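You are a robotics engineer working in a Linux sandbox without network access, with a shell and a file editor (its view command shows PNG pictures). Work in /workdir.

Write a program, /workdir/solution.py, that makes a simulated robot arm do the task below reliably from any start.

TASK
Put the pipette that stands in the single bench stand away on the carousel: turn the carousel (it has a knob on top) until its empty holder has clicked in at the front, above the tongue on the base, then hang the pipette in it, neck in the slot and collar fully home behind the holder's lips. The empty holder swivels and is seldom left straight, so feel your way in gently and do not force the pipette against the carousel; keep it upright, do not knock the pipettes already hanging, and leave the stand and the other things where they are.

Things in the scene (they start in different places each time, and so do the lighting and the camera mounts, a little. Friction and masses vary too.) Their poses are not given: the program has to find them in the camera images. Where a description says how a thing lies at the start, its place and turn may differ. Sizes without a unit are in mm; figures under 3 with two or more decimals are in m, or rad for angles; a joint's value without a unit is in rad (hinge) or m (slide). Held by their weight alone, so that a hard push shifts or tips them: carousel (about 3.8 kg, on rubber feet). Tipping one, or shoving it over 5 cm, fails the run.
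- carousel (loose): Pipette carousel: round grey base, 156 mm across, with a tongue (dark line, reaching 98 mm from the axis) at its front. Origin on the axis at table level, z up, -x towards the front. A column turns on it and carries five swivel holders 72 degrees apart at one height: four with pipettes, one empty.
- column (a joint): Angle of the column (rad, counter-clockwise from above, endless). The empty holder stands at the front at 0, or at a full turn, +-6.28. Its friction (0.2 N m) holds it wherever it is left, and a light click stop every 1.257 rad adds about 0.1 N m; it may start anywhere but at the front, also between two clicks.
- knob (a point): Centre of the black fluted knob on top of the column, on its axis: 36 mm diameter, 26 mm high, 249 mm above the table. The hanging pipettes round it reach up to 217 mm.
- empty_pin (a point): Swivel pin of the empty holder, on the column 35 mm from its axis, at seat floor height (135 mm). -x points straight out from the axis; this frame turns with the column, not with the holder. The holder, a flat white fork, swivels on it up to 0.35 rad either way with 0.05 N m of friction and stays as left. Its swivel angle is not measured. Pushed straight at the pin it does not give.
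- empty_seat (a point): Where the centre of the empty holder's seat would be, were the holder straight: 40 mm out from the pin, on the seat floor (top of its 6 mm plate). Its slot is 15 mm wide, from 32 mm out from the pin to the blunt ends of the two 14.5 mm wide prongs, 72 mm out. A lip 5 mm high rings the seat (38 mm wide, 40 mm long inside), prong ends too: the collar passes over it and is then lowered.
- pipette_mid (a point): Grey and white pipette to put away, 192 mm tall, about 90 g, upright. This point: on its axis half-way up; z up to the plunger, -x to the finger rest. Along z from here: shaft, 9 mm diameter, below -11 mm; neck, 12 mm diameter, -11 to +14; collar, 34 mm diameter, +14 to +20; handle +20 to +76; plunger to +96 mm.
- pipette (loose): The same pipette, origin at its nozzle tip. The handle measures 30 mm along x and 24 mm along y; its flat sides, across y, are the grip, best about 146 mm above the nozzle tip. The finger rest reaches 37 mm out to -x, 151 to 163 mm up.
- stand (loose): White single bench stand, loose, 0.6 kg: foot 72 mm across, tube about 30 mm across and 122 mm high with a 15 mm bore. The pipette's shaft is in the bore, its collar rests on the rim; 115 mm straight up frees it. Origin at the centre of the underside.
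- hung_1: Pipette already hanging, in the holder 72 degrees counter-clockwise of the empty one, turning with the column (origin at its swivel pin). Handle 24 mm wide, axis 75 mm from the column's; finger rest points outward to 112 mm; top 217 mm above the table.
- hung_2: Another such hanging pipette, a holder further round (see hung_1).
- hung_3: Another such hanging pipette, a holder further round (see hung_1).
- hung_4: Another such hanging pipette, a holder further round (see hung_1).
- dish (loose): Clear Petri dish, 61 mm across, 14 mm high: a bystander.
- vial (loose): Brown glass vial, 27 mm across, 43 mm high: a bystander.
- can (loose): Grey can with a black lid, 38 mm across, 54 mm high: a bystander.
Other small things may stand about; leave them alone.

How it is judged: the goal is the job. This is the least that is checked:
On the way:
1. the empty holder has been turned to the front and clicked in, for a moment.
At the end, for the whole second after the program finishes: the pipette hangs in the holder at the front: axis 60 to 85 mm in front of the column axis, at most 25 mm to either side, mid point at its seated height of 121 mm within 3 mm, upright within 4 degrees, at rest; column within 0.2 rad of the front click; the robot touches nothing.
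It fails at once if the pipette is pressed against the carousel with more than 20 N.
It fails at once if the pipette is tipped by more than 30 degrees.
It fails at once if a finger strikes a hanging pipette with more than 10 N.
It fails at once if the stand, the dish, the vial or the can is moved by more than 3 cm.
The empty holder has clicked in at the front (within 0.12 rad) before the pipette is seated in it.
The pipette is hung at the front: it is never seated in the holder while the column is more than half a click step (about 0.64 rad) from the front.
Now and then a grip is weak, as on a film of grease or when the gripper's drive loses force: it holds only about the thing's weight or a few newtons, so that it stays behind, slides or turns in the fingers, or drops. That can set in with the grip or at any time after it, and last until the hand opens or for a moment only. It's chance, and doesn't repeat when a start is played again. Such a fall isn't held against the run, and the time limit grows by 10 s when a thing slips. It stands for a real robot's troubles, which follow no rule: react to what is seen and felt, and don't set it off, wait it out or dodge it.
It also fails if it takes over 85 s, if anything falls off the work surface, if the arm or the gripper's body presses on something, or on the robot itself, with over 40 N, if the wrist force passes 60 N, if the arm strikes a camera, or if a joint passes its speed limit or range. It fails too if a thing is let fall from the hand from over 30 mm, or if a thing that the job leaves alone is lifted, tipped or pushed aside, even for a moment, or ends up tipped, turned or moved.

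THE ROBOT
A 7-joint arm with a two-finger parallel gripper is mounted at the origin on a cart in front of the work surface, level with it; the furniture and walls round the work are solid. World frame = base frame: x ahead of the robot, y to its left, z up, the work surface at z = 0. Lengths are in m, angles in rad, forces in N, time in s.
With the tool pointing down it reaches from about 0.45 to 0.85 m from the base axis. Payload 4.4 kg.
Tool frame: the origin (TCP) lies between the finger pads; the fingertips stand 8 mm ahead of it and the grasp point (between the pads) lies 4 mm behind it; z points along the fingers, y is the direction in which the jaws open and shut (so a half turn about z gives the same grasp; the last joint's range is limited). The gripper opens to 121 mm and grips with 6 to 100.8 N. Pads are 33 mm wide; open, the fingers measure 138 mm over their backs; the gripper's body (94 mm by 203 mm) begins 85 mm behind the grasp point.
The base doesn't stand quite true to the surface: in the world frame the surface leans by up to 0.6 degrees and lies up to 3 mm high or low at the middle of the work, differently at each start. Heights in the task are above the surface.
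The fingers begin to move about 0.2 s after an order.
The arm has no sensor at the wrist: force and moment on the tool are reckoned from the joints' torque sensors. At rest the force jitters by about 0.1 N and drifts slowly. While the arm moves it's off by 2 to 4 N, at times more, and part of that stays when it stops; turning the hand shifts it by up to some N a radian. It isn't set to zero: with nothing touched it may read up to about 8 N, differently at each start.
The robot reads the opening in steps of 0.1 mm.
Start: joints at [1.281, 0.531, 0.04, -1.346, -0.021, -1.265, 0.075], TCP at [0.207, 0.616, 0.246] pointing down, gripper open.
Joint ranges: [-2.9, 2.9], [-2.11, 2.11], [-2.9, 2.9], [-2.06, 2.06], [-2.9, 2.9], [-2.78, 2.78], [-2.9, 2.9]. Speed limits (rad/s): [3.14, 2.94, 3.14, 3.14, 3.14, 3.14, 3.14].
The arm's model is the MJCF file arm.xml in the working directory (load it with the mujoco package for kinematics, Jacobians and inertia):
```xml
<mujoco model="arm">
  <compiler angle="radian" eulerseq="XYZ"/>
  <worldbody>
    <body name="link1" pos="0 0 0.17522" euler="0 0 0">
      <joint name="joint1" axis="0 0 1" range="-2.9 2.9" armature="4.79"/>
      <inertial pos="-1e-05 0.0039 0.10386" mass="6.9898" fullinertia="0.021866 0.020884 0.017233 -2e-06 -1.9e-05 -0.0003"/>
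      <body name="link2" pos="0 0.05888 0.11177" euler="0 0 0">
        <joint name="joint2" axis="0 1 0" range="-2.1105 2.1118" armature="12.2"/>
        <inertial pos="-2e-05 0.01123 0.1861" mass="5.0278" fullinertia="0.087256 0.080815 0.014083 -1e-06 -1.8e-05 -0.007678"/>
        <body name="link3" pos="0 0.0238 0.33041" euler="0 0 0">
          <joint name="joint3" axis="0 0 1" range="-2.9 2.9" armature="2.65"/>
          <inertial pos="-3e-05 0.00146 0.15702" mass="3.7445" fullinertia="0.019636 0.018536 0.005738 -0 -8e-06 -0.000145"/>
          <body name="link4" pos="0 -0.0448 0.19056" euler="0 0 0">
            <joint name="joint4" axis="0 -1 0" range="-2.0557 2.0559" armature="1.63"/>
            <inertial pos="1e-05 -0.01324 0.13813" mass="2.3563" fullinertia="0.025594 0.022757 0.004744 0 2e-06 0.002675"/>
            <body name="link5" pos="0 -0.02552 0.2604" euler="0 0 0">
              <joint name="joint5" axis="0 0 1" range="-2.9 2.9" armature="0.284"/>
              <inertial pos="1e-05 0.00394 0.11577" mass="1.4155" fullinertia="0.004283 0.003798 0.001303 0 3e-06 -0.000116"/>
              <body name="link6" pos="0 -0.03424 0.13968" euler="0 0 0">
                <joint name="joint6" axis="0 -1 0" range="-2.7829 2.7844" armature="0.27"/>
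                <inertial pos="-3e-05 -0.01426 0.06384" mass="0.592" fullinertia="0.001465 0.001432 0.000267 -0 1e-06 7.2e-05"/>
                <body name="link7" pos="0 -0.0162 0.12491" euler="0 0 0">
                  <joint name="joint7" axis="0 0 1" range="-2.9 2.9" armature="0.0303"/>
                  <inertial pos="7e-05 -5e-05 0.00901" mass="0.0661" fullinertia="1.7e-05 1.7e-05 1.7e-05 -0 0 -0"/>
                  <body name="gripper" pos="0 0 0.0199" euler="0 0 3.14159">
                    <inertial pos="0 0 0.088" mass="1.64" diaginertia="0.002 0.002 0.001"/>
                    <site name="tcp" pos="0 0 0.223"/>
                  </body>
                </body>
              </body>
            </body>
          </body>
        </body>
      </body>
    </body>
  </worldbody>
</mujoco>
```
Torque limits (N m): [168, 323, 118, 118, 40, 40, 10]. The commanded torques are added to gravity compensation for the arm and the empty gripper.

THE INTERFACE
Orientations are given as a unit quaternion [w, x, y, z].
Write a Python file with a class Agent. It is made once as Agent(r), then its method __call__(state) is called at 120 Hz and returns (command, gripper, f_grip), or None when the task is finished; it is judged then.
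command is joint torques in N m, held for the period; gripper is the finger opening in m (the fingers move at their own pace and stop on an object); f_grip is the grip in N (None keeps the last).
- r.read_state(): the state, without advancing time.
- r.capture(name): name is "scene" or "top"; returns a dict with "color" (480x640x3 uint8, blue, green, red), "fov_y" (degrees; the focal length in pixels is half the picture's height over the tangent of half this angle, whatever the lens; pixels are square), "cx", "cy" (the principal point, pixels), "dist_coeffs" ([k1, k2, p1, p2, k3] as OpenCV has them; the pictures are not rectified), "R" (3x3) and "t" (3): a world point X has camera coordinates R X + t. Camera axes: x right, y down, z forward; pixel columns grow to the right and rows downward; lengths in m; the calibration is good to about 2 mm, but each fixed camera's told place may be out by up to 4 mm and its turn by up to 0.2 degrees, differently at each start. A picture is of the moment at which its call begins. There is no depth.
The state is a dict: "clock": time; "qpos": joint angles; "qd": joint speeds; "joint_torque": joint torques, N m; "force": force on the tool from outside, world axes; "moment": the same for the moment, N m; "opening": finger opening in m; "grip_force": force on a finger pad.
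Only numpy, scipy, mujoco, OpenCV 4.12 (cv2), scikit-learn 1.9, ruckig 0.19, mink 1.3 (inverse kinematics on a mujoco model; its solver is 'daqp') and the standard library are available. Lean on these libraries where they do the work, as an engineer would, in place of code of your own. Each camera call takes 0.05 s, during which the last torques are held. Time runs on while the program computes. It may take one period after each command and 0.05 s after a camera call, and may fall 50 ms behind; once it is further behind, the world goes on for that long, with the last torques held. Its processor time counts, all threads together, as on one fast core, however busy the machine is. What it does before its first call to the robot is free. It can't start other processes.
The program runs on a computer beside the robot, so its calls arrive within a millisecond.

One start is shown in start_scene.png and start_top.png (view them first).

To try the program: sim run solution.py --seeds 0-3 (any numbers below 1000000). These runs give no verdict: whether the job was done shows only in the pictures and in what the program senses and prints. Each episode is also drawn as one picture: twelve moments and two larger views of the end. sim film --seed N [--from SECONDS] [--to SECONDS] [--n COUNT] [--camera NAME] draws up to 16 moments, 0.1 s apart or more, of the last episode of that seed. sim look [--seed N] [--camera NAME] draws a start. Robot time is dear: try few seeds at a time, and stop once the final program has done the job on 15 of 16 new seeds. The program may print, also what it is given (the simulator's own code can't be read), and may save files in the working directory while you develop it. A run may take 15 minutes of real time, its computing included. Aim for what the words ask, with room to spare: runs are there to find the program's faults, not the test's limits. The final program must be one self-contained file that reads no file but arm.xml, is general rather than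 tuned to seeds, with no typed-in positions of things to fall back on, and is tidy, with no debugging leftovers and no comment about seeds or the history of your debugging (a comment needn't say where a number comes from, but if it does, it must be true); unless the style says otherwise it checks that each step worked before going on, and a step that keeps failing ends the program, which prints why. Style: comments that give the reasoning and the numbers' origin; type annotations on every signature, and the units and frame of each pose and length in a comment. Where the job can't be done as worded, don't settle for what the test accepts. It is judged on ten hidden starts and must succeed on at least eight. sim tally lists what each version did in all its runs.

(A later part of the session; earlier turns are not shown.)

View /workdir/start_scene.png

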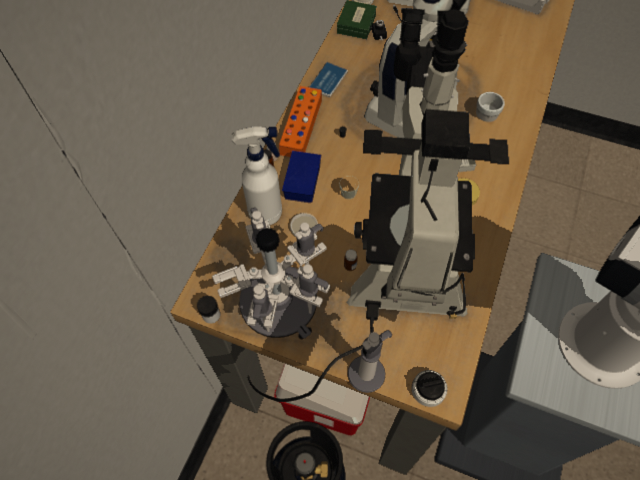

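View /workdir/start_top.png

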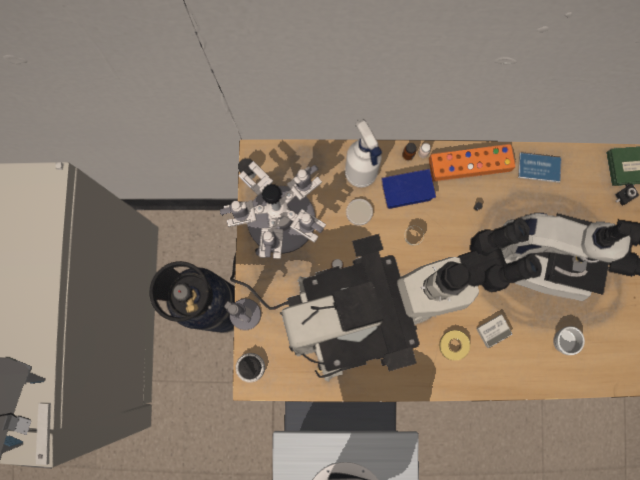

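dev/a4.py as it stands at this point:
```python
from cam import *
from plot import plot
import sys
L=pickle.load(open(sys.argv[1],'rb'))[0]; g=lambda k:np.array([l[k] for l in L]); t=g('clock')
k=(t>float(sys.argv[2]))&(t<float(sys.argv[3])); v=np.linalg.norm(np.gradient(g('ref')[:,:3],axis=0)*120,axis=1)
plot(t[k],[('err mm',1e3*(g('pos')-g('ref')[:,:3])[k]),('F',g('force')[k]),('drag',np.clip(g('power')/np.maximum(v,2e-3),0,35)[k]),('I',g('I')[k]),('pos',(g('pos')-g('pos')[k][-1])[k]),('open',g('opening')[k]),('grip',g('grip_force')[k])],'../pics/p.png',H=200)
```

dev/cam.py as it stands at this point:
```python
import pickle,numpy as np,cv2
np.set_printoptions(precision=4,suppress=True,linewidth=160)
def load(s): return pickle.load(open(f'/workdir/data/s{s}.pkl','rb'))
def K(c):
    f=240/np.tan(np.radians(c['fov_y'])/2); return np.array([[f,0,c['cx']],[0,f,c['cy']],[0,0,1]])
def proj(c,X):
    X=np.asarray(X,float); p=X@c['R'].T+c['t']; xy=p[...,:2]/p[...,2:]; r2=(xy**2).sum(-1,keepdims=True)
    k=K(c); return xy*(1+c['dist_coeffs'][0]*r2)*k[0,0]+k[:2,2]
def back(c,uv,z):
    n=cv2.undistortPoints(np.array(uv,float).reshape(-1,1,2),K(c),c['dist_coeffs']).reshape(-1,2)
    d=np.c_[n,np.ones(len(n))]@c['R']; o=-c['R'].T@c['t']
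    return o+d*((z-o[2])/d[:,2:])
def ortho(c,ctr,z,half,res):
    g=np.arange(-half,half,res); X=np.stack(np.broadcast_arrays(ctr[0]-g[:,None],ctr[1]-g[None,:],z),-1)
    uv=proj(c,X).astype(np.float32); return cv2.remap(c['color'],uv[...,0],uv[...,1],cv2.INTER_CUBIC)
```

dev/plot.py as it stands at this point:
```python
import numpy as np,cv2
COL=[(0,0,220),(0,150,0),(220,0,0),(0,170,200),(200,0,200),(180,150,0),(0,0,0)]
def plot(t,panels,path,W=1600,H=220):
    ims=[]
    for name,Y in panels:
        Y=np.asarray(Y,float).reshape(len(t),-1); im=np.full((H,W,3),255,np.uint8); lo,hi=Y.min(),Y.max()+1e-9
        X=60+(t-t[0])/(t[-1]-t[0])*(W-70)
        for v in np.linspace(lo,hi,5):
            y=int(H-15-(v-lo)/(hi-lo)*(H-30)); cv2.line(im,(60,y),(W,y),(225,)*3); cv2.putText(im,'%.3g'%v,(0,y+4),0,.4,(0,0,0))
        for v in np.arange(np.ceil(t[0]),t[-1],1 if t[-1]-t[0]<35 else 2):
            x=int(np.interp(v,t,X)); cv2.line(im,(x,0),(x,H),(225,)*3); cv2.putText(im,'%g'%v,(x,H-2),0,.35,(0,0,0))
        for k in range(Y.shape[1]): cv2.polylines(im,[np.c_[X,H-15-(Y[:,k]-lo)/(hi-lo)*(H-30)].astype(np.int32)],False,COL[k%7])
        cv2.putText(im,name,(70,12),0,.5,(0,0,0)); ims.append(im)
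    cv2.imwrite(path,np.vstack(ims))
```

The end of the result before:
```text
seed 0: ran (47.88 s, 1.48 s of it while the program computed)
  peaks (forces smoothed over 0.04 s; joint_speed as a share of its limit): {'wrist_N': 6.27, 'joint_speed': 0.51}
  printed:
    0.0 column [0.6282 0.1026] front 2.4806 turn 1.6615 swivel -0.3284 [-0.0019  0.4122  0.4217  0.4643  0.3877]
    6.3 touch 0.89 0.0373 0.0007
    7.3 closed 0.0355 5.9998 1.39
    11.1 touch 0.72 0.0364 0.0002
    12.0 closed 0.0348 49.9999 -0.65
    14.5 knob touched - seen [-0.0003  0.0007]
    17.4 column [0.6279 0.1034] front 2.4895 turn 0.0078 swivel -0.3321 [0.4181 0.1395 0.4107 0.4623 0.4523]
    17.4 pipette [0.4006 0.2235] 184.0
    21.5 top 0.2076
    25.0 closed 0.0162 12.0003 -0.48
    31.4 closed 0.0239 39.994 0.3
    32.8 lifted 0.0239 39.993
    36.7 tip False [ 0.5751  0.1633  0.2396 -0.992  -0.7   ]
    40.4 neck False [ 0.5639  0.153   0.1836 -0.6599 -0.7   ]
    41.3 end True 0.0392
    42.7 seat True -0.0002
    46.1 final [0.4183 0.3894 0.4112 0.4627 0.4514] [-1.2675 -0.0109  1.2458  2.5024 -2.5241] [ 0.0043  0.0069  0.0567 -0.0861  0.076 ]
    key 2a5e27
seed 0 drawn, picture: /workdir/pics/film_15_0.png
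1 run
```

```bash
cd /workdir/dev; python a4.py ../data/r_2a5e27.pkl 4 46; cp ../pics/p.png ../pics/p1.png; cat > a5.py <<'E'
from cam import *
from plot import plot
import sys
L,P=pickle.load(open(sys.argv[1],'rb')); g=lambda k:np.array([l[k] for l in L]); t=g('clock')
k=(t>float(sys.argv[2]))&(t<float(sys.argv[3]))
plot(t[k],[('F',g('force')[k]),('tau7',g('tau')[k,6]),('yaw',g('ref')[k,3]),('open',np.c_[g('opening'),g('cmd')][k]),('grip',g('grip_force')[k])],'../pics/p.png',H=200)
cv2.imwrite('../pics/o.png',np.hstack([cv2.resize(P[-1][0]['color'][190:430,180:440],None,fx=3,fy=3,interpolation=cv2.INTER_CUBIC),cv2.resize(P[-1][1]['color'][130:370,190:370],None,fx=3,fy=3,interpolation=cv2.INTER_CUBIC)]))
E
python a5.py ../data/r_2a5e27.pkl 4.5 15
```

View /workdir/pics/p1.png

View /workdir/pics/p.png

View /workdir/pics/o.png

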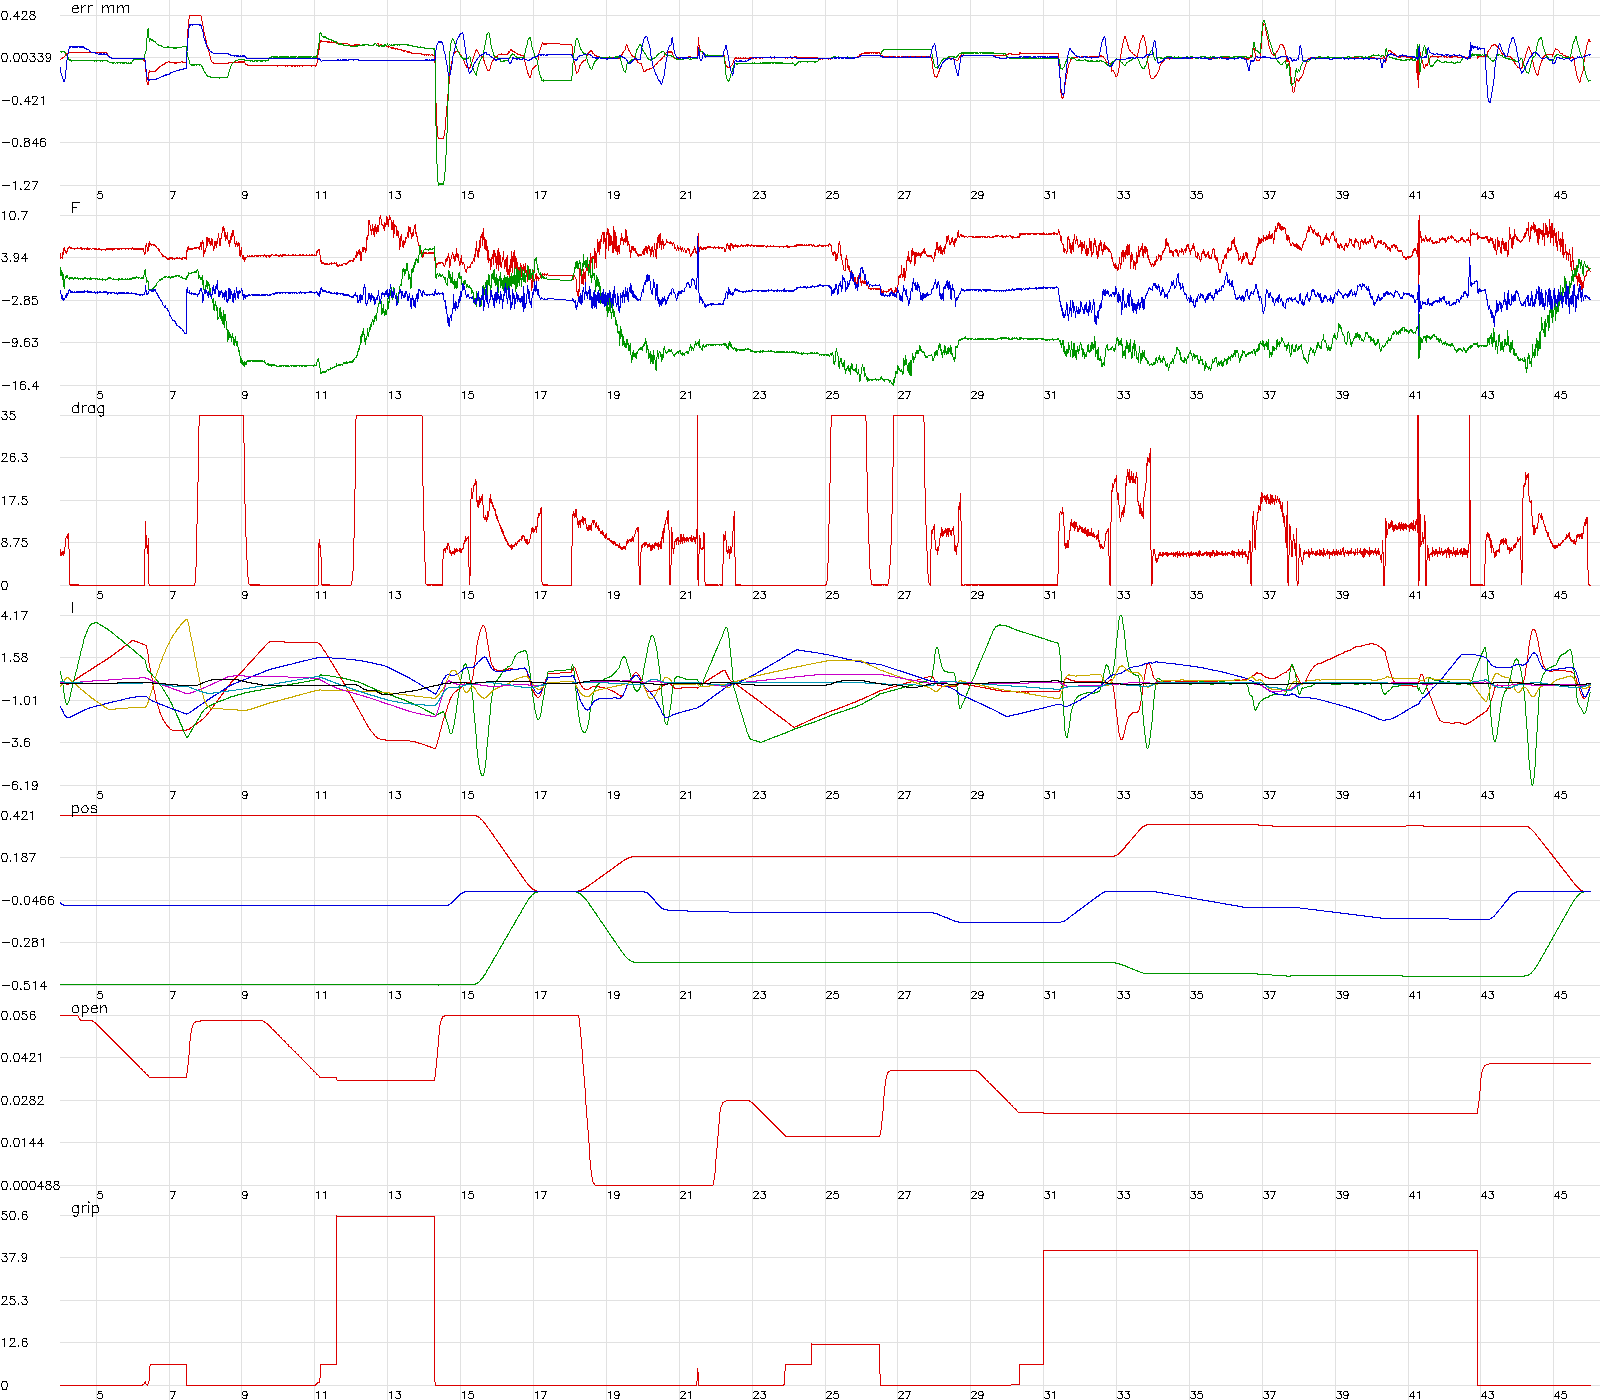

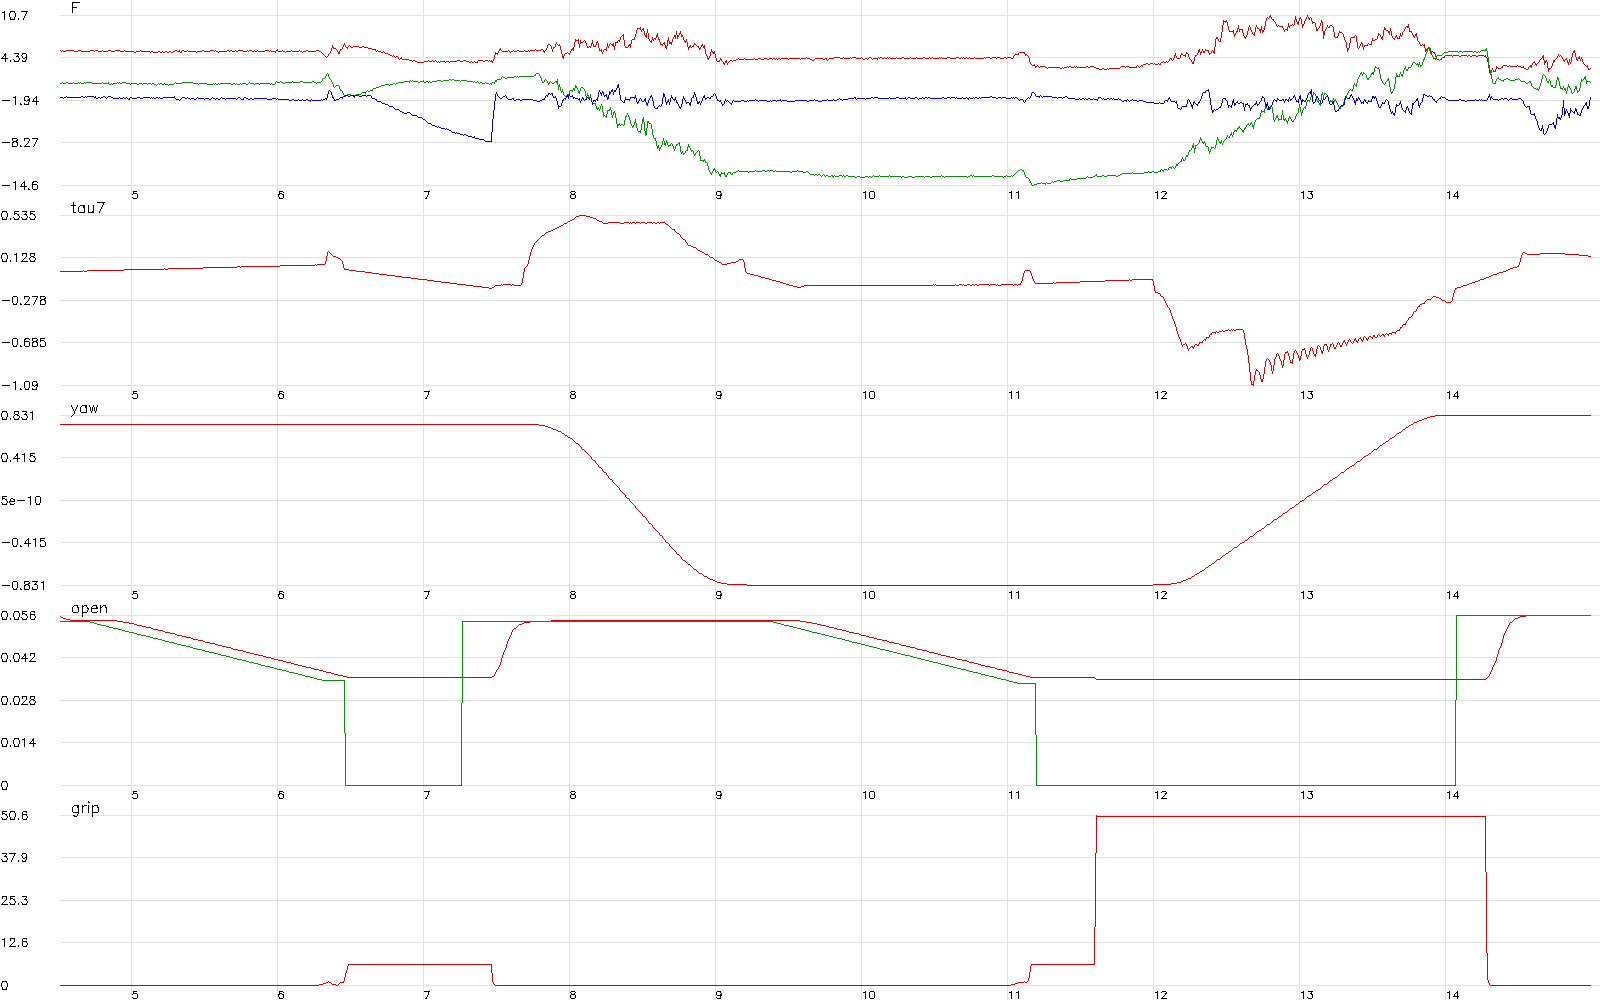

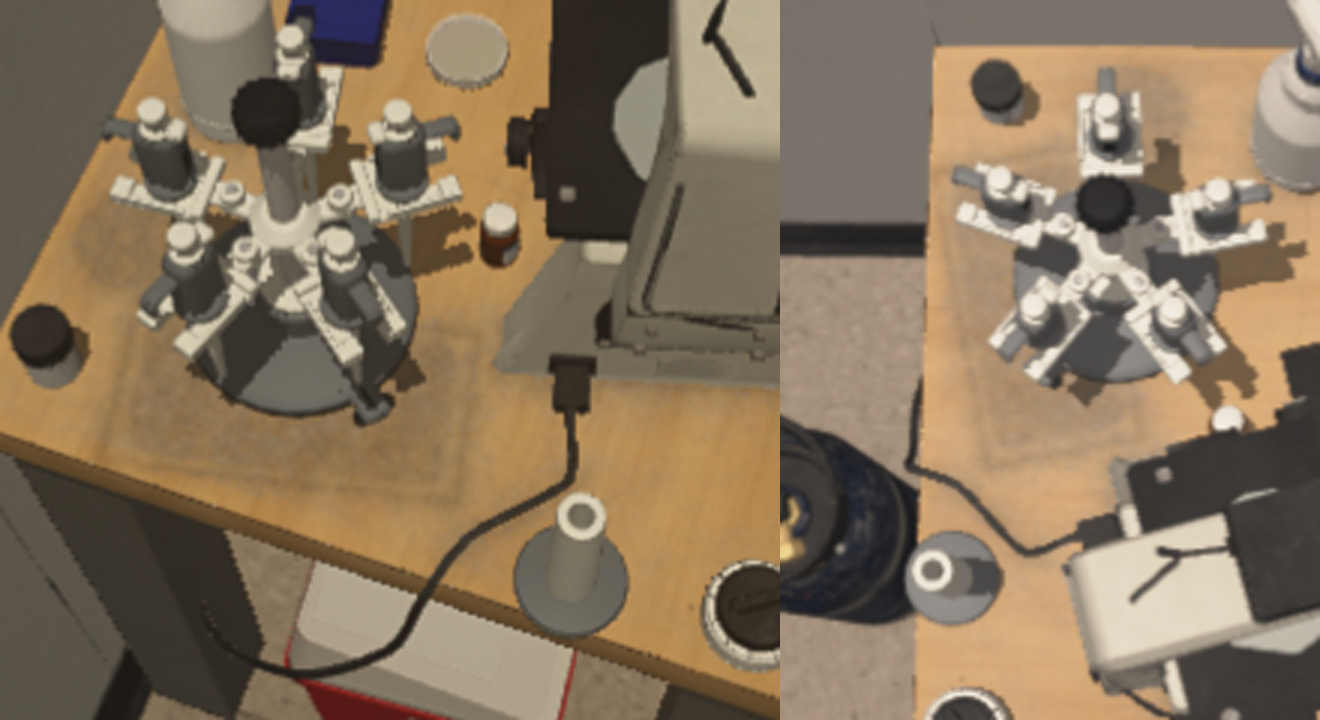

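```bash
cd /workdir/dev; cat > a6.py <<'E'
from cam import *
import sys
L,P=pickle.load(open(sys.argv[1],'rb')); g=lambda k:np.array([l[k] for l in L]); t=g('clock')
v=np.linalg.norm(np.gradient(g('ref')[:,:3],axis=0)*120,axis=1)
for tt in map(float,sys.argv[2:]):
    i=np.searchsorted(t,tt); F=g('force'); print('---')
    for j in range(i-22,i+14): print('%.3f'%t[j],(F[j]-F[i-30]).round(1),'%.1f'%(L[j]['power']/max(v[j],2e-3)),(1e3*(L[j]['pos']-L[j]['ref'][:3])).round(2))
E
python a6.py ../data/r_2a5e27.pkl 21.5 41.27 42.7; python - <<'E'
from cam import *
L,P=pickle.load(open('../data/r_2a5e27.pkl','rb')); g=lambda k:np.array([l[k] for l in L]); t=g('clock'); F=g('force')
for a,b in((34.2,36.5),(38.2,40.2),(40.5,41.1)):
    k=(t>a)&(t<b); d=F[k][6:]-F[k][:-6]; print(d.std(0),np.abs(d).max(0))
k=(t>12.5)&(t<12.8); print(np.c_[g('ref')[k,3]-g('ref')[np.searchsorted(t,14.2),3],g('tau')[k,6],g('opening')[k],g('moment')[k,2]][::2])
E
```

```text
---
21.317 [-0.9  1.4 -0.5] 9.1 [ 0.01 -0.01  0.  ]
21.325 [-0.8  1.  -0.3] 9.2 [ 0.01 -0.02  0.  ]
21.333 [-0.6  0.9 -0.1] 10.1 [ 0.01 -0.02  0.  ]
21.342 [-0.5  0.8 -0. ] 8.9 [ 0.01 -0.01  0.  ]
21.350 [-0.5  0.5  0.4] 9.3 [ 0.01 -0.02  0.  ]
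21.358 [-0.5  0.7  0.7] 9.4 [ 0.01 -0.01  0.  ]
21.367 [-0.5  0.8  0.6] 9.6 [ 0.01 -0.01  0.  ]
21.375 [-0.3  0.7  0.6] 8.9 [ 0.   -0.01  0.  ]
21.383 [-0.4  0.6  0.5] 10.1 [ 0.   -0.01  0.  ]
21.392 [-0.3  0.4  0.5] 9.4 [ 0.   -0.01  0.  ]
21.400 [0.2 0.7 0.4] 9.8 [ 0.   -0.01  0.  ]
21.408 [0.1 0.9 0.4] 9.5 [ 0.   -0.01  0.  ]
21.417 [0.3 0.9 0.4] 9.9 [-0.   -0.01  0.  ]
21.425 [ 0.6  1.4 -0.3] 9.0 [-0.   -0.01  0.  ]
21.433 [ 0.3  1.4 -0.4] 9.2 [-0.01 -0.01 -0.  ]
21.442 [-0.1  1.6 -0.5] 9.0 [-0.01 -0.01 -0.  ]
21.450 [-0.2  1.7 -0.6] 9.7 [-0.   -0.01 -0.  ]
21.458 [-0.3  1.8 -0.9] 8.5 [-0.   -0.01  0.  ]
21.467 [-0.5  1.3 -1. ] 10.2 [-0.   -0.01  0.  ]
21.475 [-0.3  1.4 -0.7] 9.6 [-0.   -0.01  0.  ]
21.483 [-0.3  1.6 -0.8] 9.9 [-0.   -0.01  0.  ]
21.492 [-0.9  1.6  2.2] 12.9 [ 0.   -0.01  0.01]
21.500 [-0.9  1.5  7.4] 37.2 [ 0.  0. -0.]
21.508 [-1.   1.6  7.1] 2.4 [ 0.06  0.   -0.01]
21.517 [-0.9  1.6  4.3] -5.6 [0.16 0.02 0.04]
21.525 [2.6 1.8 0.9] 1.7 [0.21 0.04 0.08]
21.533 [-0.8  1.1 -0.9] 4.1 [0.16 0.06 0.1 ]
21.542 [-1.   1.4 -1.3] 5.2 [0.13 0.08 0.08]
21.550 [ 0.3  2.1 -1.8] 7.3 [0.13 0.09 0.05]
21.558 [ 0.5  1.4 -3.1] 10.0 [0.11 0.08 0.01]
21.567 [-0.1  0.9 -3.2] 10.3 [ 0.09  0.06 -0.01]
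21.575 [ 0.3  1.  -2.4] 9.2 [ 0.09  0.06 -0.02]
21.583 [ 0.3  1.1 -2.1] 8.8 [ 0.08  0.06 -0.02]
21.592 [ 0.5  0.9 -2.7] 7.5 [ 0.07  0.06 -0.03]
21.600 [ 0.5  0.8 -2.5] 7.6 [ 0.07  0.06 -0.03]
21.608 [ 0.1  0.8 -2.7] 7.3 [ 0.06  0.07 -0.02]
---
41.092 [ 0.3 -0.   0. ] 12.9 [-0.   -0.01  0.01]
41.100 [ 0.4 -0.1 -0.2] 11.6 [-0.   -0.01  0.01]
41.108 [ 0.6  0.  -0.5] 12.7 [-0.   -0.01  0.01]
41.117 [ 0.6  0.  -0.3] 12.0 [-0.   -0.02  0.01]
41.125 [ 0.5 -0.2 -0.2] 12.3 [-0.   -0.02  0.01]
41.133 [ 1.  -0.2 -0.4] 11.7 [ 0.   -0.02  0.01]
41.142 [ 1.1 -0.2 -0.2] 11.3 [ 0.   -0.02  0.01]
41.150 [ 1.  -0.3 -0.4] 13.2 [ 0.   -0.02  0.01]
41.158 [ 1.3 -0.4 -0.5] 11.9 [ 0.   -0.02  0.01]
41.167 [ 1.3 -0.2 -0.9] 11.9 [ 0.   -0.02  0.01]
41.175 [ 1.6 -0.2 -1. ] 12.2 [ 0.   -0.02  0.01]
41.183 [ 1.5 -0.2 -1.2] 12.0 [ 0.   -0.02  0.  ]
41.192 [ 1.4 -0.3 -1.3] 11.2 [ 0.   -0.03  0.  ]
41.200 [ 1.3 -0.2 -1.1] 11.2 [ 0.   -0.03  0.  ]
41.208 [ 1.6 -0.4 -1.2] 13.0 [-0.   -0.03  0.  ]
41.217 [ 1.4 -0.2 -1. ] 12.5 [-0.01 -0.02  0.01]
41.225 [ 1.2  0.1 -0.9] 13.0 [-0.04  0.    0.  ]
41.233 [ 0.9  0.1 -0.9] 12.4 [-0.08  0.03 -0.  ]
41.242 [ 0.8  0.5 -0.8] 13.3 [-0.13  0.06 -0.01]
41.250 [ 0.7  0.5 -0.8] 13.8 [-0.17  0.1  -0.02]
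41.258 [ 0.6  0.6 -0.5] 10.9 [-0.21  0.13 -0.02]
41.267 [ 0.4  0.7 -0.5] 228.7 [ 0. -0.  0.]
41.275 [4.4 0.9 1.3] -33.0 [ 0.02 -0.02 -0.  ]
41.283 [ 6.  -4.3 -6.6] 40.7 [-0.18 -0.01  0.  ]
41.292 [-11.3  -0.7   1.5] -2.5 [-0.3   0.09  0.08]
41.300 [5.8 2.6 1.4] 1.7 [-0.06  0.14  0.11]
41.308 [ 6.8 -1.   0.3] 12.7 [0.04 0.02 0.08]
41.317 [ 2.1 -4.3 -2.8] 17.6 [ 0.01 -0.1   0.02]
41.325 [ 2.2 -3.7 -2.2] 15.5 [ 0.03 -0.14  0.01]
41.333 [ 4.3 -2.3 -1.1] 13.7 [ 0.05 -0.14  0.02]
41.342 [ 3.6 -1.5 -1.5] 10.1 [ 0.04 -0.11  0.01]
41.350 [ 3.3 -1.  -2.2] 7.8 [ 0.02 -0.08  0.  ]
41.358 [ 3.4 -1.2 -2.3] 8.3 [ 0.01 -0.04 -0.  ]
41.367 [ 3.2 -1.3 -2.1] 8.5 [-0.01 -0.01 -0.01]
41.375 [ 2.5 -1.9 -1.7] 8.9 [-0.02  0.01 -0.  ]
41.383 [ 2.8 -1.8 -1.7] 9.0 [-0.03  0.03  0.  ]
---
42.517 [0.1 0.2 0.7] 7.4 [0.   0.01 0.01]
42.525 [-0.1 -0.   0.5] 6.3 [0.   0.01 0.01]
42.533 [-0.2  0.   0.8] 7.6 [0.01 0.01 0.01]
42.542 [-0.2 -0.   1.1] 6.4 [0.01 0.   0.01]
42.550 [-0.1 -0.   1.2] 7.5 [0.01 0.   0.01]
42.558 [-0.2 -0.1  0.9] 6.3 [ 0.01 -0.    0.  ]
42.567 [-0.3 -0.5  0.9] 7.3 [ 0.  0. -0.]
42.575 [-0.2 -0.4  1. ] 7.0 [ 0.  0. -0.]
42.583 [-0.2 -0.2  1.1] 6.2 [ 0.   -0.   -0.01]
42.592 [-0.  -0.3  0.7] 7.0 [ 0.   -0.   -0.01]
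42.600 [-0.  -0.5  0.6] 6.3 [-0.   -0.01 -0.01]
42.608 [ 0.1 -0.3  0.6] 7.1 [-0.   -0.01 -0.01]
42.617 [ 0.1 -0.3  0.6] 6.6 [-0.   -0.01 -0.01]
42.625 [-0.1 -0.3  0.7] 5.7 [-0.   -0.01 -0.01]
42.633 [-0.1 -0.1  0.6] 7.0 [-0.   -0.01 -0.01]
42.642 [0.1 0.  0.2] 6.6 [-0.   -0.01 -0.01]
42.650 [ 0.3 -0.1  0.5] 6.7 [-0.   -0.01 -0.01]
42.658 [0.4 0.2 0.7] 7.2 [-0.   -0.01 -0.01]
42.667 [0.  0.2 2.6] 7.2 [-0.   -0.01  0.01]
42.675 [-0.2  0.4  4.2] 9.5 [ 0.   -0.01  0.03]
42.683 [-0.2  0.3  5.4] 45.3 [-0.   -0.    0.07]
42.692 [-0.4  0.4  6.6] 51.6 [0. 0. 0.]
42.700 [0.4 0.  4.3] 0.0 [-0.01 -0.    0.01]
42.708 [-0.9  0.1  3.2] 0.0 [0.01 0.02 0.09]
42.717 [1.7 0.6 2. ] -0.0 [0.06 0.03 0.15]
42.725 [0.7 0.4 2.7] 0.0 [0.05 0.03 0.15]
42.733 [0.9 0.3 2. ] -0.0 [0.03 0.02 0.1 ]
42.742 [0.8 0.5 2.4] 0.0 [0.02 0.03 0.07]
42.750 [0.9 0.5 2.5] 0.0 [0.03 0.04 0.09]
42.758 [1.  0.4 2.4] -0.0 [0.04 0.04 0.11]
42.767 [1.1 0.4 2.3] 0.0 [0.04 0.03 0.13]
42.775 [1.2 0.4 2.3] -0.0 [0.04 0.02 0.12]
42.783 [1.1 0.7 2.4] -0.0 [0.03 0.02 0.1 ]
42.792 [1.  0.7 2.4] 0.0 [0.03 0.03 0.1 ]
42.800 [0.9 0.8 2.5] -0.0 [0.03 0.03 0.11]
42.808 [0.9 0.9 2.4] 0.0 [0.04 0.04 0.11]
[0.8103 0.6575 0.7171] [2.0752 1.683  1.8379]
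[0.6446 0.826  0.5792] [1.5443 2.2065 1.7684]
[0.3898 0.372  0.4086] [0.9763 0.9812 1.0781]
[[-1.3498 -0.5725  0.0348 -0.8373]
 [-1.3332 -0.5704  0.0348 -0.7958]
 [-1.3165 -0.568   0.0348 -0.8043]
 [-1.2998 -0.5664  0.0348 -0.751 ]
 [-1.2832 -0.5625  0.0348 -0.746 ]
 [-1.2665 -0.5587  0.0348 -0.7405]
 [-1.2498 -0.5566  0.0348 -0.7738]
 [-1.2332 -0.6189  0.0348 -0.8467]
 [-1.2165 -0.7601  0.0348 -0.9902]
 [-1.1998 -0.9249  0.0348 -1.1829]
 [-1.1832 -1.0899  0.0348 -1.2792]
 [-1.1665 -1.0157  0.0348 -0.9871]
 [-1.1498 -0.9464  0.0348 -1.0659]
 [-1.1332 -0.9736  0.0348 -1.1371]
 [-1.1165 -1.0627  0.0348 -1.2153]
 [-1.0998 -0.9638  0.0348 -0.9215]
 [-1.0832 -0.8493  0.0348 -0.9621]
 [-1.0665 -0.8492  0.0348 -1.0498]]
```

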